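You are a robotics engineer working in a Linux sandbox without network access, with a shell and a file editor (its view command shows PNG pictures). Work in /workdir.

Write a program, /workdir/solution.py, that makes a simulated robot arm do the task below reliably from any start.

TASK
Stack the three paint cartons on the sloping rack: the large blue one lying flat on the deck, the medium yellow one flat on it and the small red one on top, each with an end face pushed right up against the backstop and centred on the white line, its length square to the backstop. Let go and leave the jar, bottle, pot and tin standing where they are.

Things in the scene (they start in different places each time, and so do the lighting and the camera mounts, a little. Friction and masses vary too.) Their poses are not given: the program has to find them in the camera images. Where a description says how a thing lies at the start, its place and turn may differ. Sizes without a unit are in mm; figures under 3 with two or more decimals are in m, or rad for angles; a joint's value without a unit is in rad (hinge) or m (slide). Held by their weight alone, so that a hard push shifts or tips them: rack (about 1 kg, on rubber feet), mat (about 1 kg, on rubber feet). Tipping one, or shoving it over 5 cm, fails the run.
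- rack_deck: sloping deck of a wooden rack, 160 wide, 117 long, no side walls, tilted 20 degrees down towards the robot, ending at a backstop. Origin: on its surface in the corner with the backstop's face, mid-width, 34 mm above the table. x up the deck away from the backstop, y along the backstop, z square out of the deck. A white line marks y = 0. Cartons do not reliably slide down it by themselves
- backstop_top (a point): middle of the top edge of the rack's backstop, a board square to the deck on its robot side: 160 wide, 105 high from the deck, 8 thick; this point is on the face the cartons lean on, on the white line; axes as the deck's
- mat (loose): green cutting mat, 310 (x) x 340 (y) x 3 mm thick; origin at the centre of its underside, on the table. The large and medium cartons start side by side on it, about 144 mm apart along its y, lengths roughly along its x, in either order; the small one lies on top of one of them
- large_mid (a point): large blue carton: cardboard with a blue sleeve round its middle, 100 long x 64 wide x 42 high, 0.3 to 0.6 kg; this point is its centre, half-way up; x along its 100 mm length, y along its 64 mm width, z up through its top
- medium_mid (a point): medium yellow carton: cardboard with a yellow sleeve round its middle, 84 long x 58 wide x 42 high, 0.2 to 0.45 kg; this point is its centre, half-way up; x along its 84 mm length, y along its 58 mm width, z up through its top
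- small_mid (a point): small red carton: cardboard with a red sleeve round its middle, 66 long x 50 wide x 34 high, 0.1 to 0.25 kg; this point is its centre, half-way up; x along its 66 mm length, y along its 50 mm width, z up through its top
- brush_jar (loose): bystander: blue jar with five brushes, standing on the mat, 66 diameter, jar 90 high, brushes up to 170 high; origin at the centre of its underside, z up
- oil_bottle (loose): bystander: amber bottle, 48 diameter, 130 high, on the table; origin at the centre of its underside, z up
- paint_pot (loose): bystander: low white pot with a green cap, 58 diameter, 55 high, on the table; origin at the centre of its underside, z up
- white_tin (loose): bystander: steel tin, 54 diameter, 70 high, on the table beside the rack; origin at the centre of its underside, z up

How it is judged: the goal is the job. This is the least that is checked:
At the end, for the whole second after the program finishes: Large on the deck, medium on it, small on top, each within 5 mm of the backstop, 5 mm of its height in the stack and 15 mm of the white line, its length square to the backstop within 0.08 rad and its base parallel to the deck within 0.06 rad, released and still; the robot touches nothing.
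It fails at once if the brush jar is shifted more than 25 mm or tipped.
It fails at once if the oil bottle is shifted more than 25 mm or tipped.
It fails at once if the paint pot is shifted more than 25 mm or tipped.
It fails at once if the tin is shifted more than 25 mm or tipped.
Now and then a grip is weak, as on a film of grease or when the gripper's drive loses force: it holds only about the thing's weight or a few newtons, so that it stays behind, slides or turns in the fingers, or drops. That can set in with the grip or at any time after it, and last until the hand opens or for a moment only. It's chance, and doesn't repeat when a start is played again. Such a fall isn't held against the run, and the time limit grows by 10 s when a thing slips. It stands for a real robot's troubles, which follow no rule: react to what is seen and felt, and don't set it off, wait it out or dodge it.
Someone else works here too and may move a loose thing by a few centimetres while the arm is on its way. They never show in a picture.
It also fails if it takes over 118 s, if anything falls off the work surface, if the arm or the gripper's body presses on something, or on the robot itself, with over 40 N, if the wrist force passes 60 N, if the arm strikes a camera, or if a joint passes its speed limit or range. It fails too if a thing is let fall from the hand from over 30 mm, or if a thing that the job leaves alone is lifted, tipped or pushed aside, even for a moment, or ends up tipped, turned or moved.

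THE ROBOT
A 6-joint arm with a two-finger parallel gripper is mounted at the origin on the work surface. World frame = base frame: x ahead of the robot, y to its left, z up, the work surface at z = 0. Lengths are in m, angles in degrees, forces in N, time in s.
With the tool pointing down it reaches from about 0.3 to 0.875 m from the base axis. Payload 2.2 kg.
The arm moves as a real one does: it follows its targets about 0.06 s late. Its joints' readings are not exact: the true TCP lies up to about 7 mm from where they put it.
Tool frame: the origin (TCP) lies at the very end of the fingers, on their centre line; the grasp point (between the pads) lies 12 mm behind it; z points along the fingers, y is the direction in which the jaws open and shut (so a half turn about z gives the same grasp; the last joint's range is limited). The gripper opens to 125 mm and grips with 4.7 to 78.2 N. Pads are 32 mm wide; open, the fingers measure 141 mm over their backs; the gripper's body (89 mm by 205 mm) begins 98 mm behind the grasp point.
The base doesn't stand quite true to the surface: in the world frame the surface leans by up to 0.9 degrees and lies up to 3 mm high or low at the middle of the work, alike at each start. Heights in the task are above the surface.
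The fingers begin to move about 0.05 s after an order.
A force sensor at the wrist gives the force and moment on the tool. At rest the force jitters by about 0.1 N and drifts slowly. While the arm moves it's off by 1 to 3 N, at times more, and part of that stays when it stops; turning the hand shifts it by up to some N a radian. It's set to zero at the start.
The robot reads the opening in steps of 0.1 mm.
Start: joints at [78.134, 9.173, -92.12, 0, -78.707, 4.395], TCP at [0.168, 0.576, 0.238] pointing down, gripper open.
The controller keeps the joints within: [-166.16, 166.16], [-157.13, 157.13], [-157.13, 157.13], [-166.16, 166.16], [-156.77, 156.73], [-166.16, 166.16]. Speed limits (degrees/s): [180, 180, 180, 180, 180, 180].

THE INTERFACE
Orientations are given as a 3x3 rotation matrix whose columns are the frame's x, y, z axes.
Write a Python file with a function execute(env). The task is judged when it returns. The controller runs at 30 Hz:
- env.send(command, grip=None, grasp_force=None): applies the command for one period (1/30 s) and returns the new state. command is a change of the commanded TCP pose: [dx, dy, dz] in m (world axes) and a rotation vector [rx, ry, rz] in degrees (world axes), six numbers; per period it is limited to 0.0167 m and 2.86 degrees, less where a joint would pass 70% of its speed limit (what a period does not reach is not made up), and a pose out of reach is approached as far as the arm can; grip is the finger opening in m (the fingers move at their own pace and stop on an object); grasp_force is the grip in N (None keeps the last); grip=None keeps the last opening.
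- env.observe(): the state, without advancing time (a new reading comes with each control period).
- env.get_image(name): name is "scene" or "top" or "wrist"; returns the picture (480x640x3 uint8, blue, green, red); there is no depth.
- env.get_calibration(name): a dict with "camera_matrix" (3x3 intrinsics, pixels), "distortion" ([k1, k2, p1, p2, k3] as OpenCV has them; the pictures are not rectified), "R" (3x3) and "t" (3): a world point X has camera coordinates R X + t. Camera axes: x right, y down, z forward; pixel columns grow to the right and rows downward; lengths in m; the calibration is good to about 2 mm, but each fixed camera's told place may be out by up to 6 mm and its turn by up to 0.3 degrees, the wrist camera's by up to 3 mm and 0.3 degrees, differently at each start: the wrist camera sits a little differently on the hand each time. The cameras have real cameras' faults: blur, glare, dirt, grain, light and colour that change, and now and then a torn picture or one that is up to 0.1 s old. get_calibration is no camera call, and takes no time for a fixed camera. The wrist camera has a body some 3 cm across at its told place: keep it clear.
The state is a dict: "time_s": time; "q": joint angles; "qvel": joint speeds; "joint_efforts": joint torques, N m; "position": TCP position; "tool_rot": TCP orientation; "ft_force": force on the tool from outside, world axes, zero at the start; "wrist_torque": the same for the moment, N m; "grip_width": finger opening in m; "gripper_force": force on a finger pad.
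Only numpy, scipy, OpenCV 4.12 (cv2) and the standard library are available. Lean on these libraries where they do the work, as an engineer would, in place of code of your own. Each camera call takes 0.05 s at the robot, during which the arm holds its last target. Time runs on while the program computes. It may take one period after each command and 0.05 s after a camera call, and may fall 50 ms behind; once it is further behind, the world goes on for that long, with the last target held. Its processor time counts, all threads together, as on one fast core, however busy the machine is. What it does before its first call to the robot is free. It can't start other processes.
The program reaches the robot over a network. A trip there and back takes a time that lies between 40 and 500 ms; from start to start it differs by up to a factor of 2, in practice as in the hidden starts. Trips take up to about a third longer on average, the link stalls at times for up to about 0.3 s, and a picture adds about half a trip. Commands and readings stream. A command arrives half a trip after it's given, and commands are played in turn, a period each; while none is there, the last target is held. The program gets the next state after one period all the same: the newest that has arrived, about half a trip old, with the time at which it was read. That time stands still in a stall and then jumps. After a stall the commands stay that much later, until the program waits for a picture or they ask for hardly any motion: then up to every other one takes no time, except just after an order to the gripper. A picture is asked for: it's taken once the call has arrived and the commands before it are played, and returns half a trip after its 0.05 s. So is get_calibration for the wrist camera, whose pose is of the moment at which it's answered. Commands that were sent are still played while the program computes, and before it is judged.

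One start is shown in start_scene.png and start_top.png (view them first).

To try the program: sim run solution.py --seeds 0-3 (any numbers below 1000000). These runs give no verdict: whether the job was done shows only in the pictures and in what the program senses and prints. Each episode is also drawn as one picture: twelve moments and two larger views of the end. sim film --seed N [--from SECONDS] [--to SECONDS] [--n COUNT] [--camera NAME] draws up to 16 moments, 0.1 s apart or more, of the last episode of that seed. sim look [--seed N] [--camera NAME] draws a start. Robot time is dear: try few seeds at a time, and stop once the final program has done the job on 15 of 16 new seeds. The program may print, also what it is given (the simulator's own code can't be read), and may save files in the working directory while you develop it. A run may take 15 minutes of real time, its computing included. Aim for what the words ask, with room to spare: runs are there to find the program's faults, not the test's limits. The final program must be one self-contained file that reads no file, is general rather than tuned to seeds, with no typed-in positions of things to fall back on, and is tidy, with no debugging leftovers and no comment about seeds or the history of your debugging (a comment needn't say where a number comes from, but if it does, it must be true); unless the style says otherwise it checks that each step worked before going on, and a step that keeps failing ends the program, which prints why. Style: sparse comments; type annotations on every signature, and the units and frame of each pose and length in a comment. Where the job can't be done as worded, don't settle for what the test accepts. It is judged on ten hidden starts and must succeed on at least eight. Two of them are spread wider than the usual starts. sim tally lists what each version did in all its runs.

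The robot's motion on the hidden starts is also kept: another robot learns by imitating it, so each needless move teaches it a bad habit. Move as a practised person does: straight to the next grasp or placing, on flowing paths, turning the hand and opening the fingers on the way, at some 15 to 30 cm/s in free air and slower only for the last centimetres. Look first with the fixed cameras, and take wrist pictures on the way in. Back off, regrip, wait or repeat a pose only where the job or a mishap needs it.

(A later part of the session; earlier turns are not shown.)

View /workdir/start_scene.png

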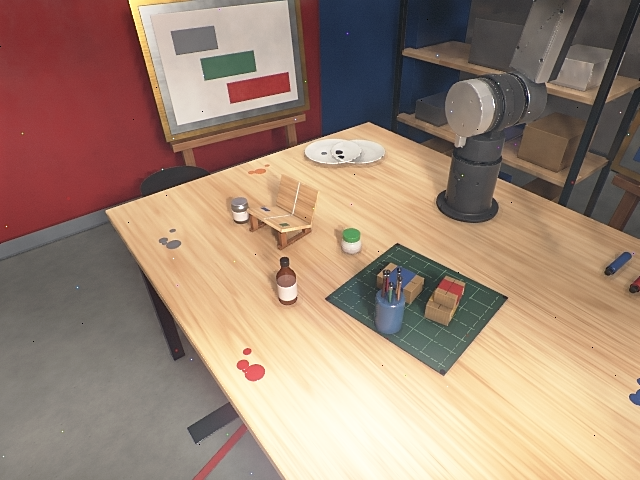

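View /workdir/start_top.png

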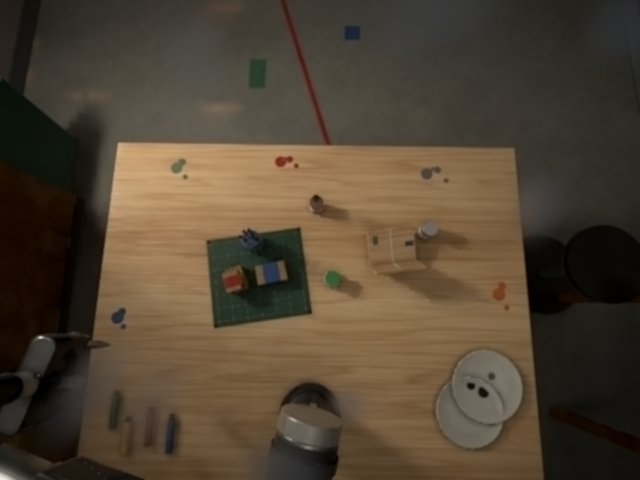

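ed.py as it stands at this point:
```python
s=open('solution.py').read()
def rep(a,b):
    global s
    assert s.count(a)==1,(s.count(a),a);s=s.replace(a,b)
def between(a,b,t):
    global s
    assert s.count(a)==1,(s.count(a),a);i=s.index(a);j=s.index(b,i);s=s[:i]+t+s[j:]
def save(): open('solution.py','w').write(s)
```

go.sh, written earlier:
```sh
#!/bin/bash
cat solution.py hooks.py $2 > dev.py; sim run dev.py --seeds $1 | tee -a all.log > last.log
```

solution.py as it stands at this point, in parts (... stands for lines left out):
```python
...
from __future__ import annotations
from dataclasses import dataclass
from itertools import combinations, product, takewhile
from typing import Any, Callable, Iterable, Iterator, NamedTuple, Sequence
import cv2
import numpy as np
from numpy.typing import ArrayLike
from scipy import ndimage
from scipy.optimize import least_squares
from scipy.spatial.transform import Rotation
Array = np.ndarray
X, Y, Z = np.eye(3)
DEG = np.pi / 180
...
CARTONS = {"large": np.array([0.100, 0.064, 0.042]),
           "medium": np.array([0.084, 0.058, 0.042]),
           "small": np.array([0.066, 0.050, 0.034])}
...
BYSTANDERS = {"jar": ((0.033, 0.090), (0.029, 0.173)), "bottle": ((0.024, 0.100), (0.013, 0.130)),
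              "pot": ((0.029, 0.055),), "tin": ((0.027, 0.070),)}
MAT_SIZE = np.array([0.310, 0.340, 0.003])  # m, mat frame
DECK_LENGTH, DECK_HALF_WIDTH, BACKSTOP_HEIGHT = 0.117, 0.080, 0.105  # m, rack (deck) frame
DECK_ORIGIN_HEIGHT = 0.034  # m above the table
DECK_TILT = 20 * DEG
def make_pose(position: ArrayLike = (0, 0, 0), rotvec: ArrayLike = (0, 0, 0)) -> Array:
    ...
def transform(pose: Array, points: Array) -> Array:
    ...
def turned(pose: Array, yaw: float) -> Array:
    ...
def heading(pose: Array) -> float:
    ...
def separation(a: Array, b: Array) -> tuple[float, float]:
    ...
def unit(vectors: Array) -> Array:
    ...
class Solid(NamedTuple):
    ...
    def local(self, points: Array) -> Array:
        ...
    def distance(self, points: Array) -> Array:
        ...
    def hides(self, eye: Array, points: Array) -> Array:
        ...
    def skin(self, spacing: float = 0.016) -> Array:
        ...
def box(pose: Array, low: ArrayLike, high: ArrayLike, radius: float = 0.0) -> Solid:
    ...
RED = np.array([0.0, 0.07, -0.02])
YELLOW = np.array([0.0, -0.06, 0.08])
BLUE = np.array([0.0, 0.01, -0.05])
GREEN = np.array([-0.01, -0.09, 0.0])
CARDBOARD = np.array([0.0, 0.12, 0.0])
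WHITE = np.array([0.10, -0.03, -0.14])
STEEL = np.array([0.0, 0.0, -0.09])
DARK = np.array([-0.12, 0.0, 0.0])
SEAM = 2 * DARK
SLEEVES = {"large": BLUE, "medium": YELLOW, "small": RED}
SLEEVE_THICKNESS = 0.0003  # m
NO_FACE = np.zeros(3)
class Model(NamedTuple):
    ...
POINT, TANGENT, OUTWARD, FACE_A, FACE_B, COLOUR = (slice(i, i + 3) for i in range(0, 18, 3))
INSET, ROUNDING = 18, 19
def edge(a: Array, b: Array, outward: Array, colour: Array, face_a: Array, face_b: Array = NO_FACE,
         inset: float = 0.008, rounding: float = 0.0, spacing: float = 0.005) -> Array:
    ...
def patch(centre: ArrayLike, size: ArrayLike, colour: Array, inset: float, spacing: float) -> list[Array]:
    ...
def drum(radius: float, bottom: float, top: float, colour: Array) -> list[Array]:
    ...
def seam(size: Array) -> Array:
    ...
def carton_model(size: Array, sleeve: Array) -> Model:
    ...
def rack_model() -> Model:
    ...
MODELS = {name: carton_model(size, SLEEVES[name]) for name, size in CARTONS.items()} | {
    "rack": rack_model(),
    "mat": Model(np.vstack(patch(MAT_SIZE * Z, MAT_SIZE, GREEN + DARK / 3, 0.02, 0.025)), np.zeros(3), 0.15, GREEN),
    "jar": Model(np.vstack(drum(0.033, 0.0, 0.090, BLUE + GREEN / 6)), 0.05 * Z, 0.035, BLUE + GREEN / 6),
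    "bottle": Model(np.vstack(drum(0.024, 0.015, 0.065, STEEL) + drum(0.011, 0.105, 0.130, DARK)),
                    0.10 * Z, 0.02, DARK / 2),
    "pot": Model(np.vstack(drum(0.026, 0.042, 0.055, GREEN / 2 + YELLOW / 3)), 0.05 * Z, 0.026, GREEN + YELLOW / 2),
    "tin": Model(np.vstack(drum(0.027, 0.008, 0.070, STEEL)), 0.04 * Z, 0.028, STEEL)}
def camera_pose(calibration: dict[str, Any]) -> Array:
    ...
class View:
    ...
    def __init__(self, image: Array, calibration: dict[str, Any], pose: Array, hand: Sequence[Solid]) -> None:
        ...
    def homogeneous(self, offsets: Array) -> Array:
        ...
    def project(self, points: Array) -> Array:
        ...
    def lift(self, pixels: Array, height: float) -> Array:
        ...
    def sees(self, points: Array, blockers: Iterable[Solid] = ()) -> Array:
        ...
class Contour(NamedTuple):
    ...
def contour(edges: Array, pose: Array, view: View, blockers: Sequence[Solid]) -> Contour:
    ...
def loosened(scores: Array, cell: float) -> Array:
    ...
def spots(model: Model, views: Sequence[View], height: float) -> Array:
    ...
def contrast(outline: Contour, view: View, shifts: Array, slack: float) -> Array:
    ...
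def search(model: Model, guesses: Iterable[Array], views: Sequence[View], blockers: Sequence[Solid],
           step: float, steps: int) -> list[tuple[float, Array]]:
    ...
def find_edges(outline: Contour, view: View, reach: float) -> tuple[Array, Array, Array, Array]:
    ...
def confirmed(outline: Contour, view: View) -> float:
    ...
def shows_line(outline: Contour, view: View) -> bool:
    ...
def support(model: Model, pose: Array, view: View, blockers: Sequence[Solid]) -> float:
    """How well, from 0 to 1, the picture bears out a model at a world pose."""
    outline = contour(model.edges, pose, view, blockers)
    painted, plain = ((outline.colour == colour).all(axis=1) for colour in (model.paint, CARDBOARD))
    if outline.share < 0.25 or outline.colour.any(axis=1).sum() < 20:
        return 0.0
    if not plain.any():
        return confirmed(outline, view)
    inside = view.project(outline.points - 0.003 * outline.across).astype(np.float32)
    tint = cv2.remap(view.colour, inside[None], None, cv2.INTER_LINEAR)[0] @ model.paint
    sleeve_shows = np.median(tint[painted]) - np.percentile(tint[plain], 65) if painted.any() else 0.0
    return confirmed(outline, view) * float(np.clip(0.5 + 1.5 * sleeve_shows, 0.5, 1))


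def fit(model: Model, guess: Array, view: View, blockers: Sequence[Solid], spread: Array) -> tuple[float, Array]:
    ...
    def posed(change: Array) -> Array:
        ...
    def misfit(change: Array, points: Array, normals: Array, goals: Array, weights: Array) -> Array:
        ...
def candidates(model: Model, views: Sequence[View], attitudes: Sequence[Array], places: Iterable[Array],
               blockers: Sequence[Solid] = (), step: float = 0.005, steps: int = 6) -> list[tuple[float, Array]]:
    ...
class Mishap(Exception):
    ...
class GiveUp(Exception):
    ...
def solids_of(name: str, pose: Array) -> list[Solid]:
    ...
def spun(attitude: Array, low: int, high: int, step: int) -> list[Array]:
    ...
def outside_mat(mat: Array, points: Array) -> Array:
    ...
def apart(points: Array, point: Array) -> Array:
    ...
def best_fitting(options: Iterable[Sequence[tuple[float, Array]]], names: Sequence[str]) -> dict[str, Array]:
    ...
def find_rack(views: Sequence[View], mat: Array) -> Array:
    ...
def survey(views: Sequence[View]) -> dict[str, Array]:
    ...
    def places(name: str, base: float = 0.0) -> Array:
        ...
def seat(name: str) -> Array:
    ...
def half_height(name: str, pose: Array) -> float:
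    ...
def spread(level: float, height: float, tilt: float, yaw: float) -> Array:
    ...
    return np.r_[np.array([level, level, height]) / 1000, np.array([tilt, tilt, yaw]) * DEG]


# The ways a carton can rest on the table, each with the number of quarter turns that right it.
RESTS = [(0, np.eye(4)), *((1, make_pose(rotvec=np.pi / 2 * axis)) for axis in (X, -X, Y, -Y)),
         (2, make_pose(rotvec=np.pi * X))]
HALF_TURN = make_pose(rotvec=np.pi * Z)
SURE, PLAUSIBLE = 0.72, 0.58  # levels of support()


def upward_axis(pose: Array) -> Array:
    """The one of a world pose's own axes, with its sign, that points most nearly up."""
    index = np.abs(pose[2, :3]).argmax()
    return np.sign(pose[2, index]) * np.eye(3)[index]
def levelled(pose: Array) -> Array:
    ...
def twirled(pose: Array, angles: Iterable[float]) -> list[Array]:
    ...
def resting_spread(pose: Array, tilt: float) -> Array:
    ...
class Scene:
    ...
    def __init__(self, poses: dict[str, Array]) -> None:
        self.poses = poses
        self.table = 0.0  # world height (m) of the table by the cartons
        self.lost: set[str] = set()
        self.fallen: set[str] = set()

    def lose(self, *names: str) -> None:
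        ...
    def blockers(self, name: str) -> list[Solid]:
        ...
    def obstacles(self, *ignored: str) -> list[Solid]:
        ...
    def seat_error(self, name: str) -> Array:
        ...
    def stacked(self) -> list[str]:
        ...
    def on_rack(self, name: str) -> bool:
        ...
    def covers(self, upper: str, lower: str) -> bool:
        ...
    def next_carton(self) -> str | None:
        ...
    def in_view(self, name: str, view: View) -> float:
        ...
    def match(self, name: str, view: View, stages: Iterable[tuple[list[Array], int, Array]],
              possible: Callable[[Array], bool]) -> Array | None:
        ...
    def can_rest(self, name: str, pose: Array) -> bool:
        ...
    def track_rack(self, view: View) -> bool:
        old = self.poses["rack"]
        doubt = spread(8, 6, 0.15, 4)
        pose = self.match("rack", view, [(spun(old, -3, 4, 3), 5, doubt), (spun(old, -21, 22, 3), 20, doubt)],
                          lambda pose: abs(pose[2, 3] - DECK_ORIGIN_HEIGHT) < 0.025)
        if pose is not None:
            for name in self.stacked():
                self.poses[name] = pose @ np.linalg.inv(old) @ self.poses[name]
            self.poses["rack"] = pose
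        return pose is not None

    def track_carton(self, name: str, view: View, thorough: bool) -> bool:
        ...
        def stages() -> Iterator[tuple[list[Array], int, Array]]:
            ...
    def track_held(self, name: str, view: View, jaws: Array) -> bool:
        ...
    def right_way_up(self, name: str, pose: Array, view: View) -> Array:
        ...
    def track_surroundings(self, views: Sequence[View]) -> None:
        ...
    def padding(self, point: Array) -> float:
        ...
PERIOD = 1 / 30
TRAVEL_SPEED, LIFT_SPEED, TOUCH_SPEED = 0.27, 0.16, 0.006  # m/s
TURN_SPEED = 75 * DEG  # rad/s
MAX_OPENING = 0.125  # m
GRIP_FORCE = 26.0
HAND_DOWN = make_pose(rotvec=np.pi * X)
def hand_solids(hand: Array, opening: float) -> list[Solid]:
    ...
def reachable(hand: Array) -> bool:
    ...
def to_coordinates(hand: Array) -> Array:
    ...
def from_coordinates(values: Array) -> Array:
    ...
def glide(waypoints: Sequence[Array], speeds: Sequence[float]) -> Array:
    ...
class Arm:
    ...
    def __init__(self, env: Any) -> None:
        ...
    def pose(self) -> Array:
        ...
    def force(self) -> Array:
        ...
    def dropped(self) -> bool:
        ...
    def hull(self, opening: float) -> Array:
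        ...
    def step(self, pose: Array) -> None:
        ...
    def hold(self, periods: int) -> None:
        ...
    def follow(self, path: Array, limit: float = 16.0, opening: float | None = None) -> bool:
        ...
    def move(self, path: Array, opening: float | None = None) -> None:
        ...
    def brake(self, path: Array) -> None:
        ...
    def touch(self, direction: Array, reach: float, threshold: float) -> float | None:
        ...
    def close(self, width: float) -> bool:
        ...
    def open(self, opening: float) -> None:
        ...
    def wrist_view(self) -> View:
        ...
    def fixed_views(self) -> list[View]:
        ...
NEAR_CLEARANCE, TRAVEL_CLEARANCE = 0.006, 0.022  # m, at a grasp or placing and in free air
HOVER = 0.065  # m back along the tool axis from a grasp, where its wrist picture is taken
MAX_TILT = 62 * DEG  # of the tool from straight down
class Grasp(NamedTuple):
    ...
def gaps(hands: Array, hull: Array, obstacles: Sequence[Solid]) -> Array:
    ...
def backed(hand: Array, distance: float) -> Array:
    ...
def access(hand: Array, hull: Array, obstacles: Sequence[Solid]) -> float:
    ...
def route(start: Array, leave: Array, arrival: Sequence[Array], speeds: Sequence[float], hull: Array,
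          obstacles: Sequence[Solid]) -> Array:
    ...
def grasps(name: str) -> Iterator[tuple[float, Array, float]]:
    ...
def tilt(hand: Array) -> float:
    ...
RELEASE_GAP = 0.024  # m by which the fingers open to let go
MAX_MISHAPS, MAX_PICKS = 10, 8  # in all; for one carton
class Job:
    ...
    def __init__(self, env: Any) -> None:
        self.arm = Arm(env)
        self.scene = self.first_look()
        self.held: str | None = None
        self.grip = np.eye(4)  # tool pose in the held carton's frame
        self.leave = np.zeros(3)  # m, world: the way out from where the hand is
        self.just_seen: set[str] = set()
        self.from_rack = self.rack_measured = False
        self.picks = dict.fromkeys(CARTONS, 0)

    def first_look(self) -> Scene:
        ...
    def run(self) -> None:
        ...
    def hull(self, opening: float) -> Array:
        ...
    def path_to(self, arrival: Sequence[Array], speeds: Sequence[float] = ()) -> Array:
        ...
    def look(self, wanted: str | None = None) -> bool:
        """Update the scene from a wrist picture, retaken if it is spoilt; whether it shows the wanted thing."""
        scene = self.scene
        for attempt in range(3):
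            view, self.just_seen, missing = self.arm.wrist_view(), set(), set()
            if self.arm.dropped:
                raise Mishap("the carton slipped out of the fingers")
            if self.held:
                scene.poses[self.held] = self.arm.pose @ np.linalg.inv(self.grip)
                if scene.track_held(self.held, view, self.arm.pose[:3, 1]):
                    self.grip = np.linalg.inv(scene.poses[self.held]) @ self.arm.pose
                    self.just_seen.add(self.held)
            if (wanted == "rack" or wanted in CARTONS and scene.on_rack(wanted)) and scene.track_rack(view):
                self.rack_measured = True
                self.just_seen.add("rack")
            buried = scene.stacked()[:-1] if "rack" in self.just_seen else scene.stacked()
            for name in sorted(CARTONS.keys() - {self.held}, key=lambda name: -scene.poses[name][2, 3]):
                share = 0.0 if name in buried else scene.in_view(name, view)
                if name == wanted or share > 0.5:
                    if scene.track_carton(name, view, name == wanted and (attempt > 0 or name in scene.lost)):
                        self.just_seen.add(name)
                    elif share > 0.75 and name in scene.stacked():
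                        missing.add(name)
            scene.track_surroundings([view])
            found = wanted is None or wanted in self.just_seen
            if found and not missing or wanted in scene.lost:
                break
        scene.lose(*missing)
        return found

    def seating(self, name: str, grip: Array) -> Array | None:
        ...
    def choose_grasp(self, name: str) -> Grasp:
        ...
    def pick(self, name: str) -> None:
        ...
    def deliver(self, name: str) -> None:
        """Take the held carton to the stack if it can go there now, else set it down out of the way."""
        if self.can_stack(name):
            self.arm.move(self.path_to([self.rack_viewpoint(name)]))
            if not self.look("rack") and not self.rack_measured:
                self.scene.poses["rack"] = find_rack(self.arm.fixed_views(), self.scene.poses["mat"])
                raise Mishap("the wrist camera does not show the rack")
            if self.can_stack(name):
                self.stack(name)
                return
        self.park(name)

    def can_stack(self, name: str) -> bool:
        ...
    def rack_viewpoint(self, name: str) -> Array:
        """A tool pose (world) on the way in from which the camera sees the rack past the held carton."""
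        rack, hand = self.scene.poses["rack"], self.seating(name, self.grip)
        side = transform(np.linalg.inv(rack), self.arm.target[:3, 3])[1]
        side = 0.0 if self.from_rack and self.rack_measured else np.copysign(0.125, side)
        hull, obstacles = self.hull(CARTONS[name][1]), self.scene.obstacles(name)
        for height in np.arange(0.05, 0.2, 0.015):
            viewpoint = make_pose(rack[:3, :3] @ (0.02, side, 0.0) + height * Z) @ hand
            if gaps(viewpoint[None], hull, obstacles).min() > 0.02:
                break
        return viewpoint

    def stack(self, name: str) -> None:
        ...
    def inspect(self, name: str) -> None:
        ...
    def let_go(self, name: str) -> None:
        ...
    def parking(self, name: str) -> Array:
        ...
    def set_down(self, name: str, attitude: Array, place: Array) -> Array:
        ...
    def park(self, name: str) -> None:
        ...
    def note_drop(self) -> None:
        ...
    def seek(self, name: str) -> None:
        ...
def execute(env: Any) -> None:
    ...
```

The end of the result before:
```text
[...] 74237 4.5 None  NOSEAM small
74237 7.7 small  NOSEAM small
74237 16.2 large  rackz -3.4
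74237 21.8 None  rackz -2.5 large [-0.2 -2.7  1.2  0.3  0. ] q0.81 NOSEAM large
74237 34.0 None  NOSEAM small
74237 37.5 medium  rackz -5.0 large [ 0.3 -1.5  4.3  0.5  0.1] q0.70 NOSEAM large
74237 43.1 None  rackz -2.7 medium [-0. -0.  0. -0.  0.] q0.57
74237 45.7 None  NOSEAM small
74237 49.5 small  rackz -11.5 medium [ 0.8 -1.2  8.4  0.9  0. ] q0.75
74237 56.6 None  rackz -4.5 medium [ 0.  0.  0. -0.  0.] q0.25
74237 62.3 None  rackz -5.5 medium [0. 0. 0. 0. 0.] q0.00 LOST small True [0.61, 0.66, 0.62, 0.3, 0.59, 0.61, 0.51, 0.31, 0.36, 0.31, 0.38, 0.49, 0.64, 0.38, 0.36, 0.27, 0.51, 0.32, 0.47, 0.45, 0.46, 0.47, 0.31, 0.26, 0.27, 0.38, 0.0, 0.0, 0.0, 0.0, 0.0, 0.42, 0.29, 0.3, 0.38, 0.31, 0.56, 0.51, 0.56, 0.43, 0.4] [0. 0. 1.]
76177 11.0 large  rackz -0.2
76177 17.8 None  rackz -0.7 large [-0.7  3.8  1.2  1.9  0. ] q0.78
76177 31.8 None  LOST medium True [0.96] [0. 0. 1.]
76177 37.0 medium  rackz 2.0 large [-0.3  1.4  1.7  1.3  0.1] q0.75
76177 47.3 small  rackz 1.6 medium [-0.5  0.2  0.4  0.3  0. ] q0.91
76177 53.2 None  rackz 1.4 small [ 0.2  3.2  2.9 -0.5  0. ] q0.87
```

```bash
cd /workdir; python3 - <<'E'
from ed import *
rep("""    if not plain.any():
        return confirmed(outline, view)
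""","""    if not plain.any() or abs(unit(view.eye - pose[:3, 3]) @ pose[:3, 0]) < 0.65:
        return confirmed(outline, view)
    # Seen end on, a carton is a bare rectangle that its own sleeve would also fit.
""")
rep("0.72, 0.58","0.69, 0.56")
rep("spread(8, 6, 0.15, 4)","spread(8, 1.2 if self.rack_measured else 6, 0.15, 4)")
rep("""            self.poses["rack"] = pose
""","""            self.poses["rack"], self.rack_measured = pose, True
""")
rep("        self.lost: set","        self.rack_measured = False  # by the wrist camera\n        self.lost: set")
rep("self.from_rack = self.rack_measured = False","self.from_rack = False")
rep("                self.rack_measured = True\n","")
rep('("rack") and not self.rack_measured','("rack") and not self.scene.rack_measured')
rep("self.from_rack and self.rack_measured","self.from_rack and self.scene.rack_measured")
save()
E
cat > inj.py <<'E'

_I=dict(n=0,k=0,was=False,done=0)
def inject(g,f):
    j=_J.get('job')
    if not j: return g,f
    rng=np.random.default_rng(_J['key']);name=list(CARTONS)[rng.integers(3)];dist=rng.uniform(0.0,0.26)
    if j.held==name and not _I['done'] and j.can_stack(name):
        s=(j.scene.poses['rack']@seat(name))[:3,3]
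        if apart(j.arm.target[:3,3],s)<max(dist,.02): _I['done']=1;print(_t(),'INJECT',name,dist,j.arm.target[:3,3]*1e3)
    if 0<_I['done']<8:
        _I['done']+=1;return CARTONS[name][1]+.004,f
    return g,f
E
./go.sh 100-105 inj.py; cat > sm.sh <<'E'
grep -E "^seed.*ran|^seed.*:.*fail|peaks|KEY|INJECT|At |Stopped|stacked|touch|BUMP|MOVED|SEAT|Error|File|False|came down|Looking|pitch [1-9]|open 12" last.log | sed 's/(forces.*limit)//; s/cpu [0-9.]*//' | awk '/touch/{printf "%s",$0; t=1; next}{if(t)print ""; t=0; print}'
E
sh sm.sh
```

```text
seed 100: ran (6.43 s, 1.19 s of it while the program computed)
  peaks : {'wrist_N': 2.54, 'joint_speed': 0.14}
    KEY 74554
      File "/workdir/dev.py", line 1405, in execute
      File "/workdir/dev.py", line 1335, in execute
      File "/workdir/dev.py", line 1390, in run
      File "/workdir/dev.py", line 1054, in run
      File "/workdir/dev.py", line 1151, in pick
      File "/workdir/dev.py", line 1367, in look
      File "/workdir/dev.py", line 1094, in look
      File "/workdir/dev.py", line 688, in track_carton
    TypeError: match() takes 4 positional arguments but 5 were given
seed 101: ran (8.17 s, 1.21 s of it while the program computed)
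  peaks : {'wrist_N': 6.72, 'joint_speed': 0.31}
    KEY 48504
      File "/workdir/dev.py", line 1405, in execute
      File "/workdir/dev.py", line 1335, in execute
      File "/workdir/dev.py", line 1390, in run
      File "/workdir/dev.py", line 1054, in run
      File "/workdir/dev.py", line 1151, in pick
      File "/workdir/dev.py", line 1367, in look
      File "/workdir/dev.py", line 1094, in look
      File "/workdir/dev.py", line 688, in track_carton
    TypeError: match() takes 4 positional arguments but 5 were given
seed 102: ran (6.32 s, 1.22 s of it while the program computed)
  peaks : {'wrist_N': 6.53, 'joint_speed': 0.21}
    KEY 55341
      File "/workdir/dev.py", line 1405, in execute
      File "/workdir/dev.py", line 1335, in execute
      File "/workdir/dev.py", line 1390, in run
      File "/workdir/dev.py", line 1054, in run
      File "/workdir/dev.py", line 1151, in pick
      File "/workdir/dev.py", line 1367, in look
      File "/workdir/dev.py", line 1094, in look
      File "/workdir/dev.py", line 688, in track_carton
    TypeError: match() takes 4 positional arguments but 5 were given
seed 103: ran (8.03 s, 1.23 s of it while the program computed)
  peaks : {'wrist_N': 6.94, 'joint_speed': 0.27}
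    KEY 13855
      File "/workdir/dev.py", line 1405, in execute
      File "/workdir/dev.py", line 1335, in execute
      File "/workdir/dev.py", line 1390, in run
      File "/workdir/dev.py", line 1054, in run
      File "/workdir/dev.py", line 1151, in pick
      File "/workdir/dev.py", line 1367, in look
      File "/workdir/dev.py", line 1094, in look
      File "/workdir/dev.py", line 688, in track_carton
    TypeError: match() takes 4 positional arguments but 5 were given
seed 104: ran (6.61 s, 1.04 s of it while the program computed)
  peaks : {'wrist_N': 7.38, 'joint_speed': 0.17}
    KEY 56760
      File "/workdir/dev.py", line 1405, in execute
      File "/workdir/dev.py", line 1335, in execute
      File "/workdir/dev.py", line 1390, in run
      File "/workdir/dev.py", line 1054, in run
      File "/workdir/dev.py", line 1151, in pick
      File "/workdir/dev.py", line 1367, in look
      File "/workdir/dev.py", line 1094, in look
      File "/workdir/dev.py", line 688, in track_carton
    TypeError: match() takes 4 positional arguments but 5 were given
seed 105: ran (6.57 s, 1.08 s of it while the program computed)
  peaks : {'wrist_N': 3.95, 'joint_speed': 0.15}
    KEY 02938
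      File "/workdir/dev.py", line 1405, in execute
      File "/workdir/dev.py", line 1335, in execute
      File "/workdir/dev.py", line 1390, in run
      File "/workdir/dev.py", line 1054, in run
      File "/workdir/dev.py", line 1151, in pick
      File "/workdir/dev.py", line 1367, in look
      File "/workdir/dev.py", line 1094, in look
      File "/workdir/dev.py", line 688, in track_carton
    TypeError: match() takes 4 positional arguments but 5 were given
```

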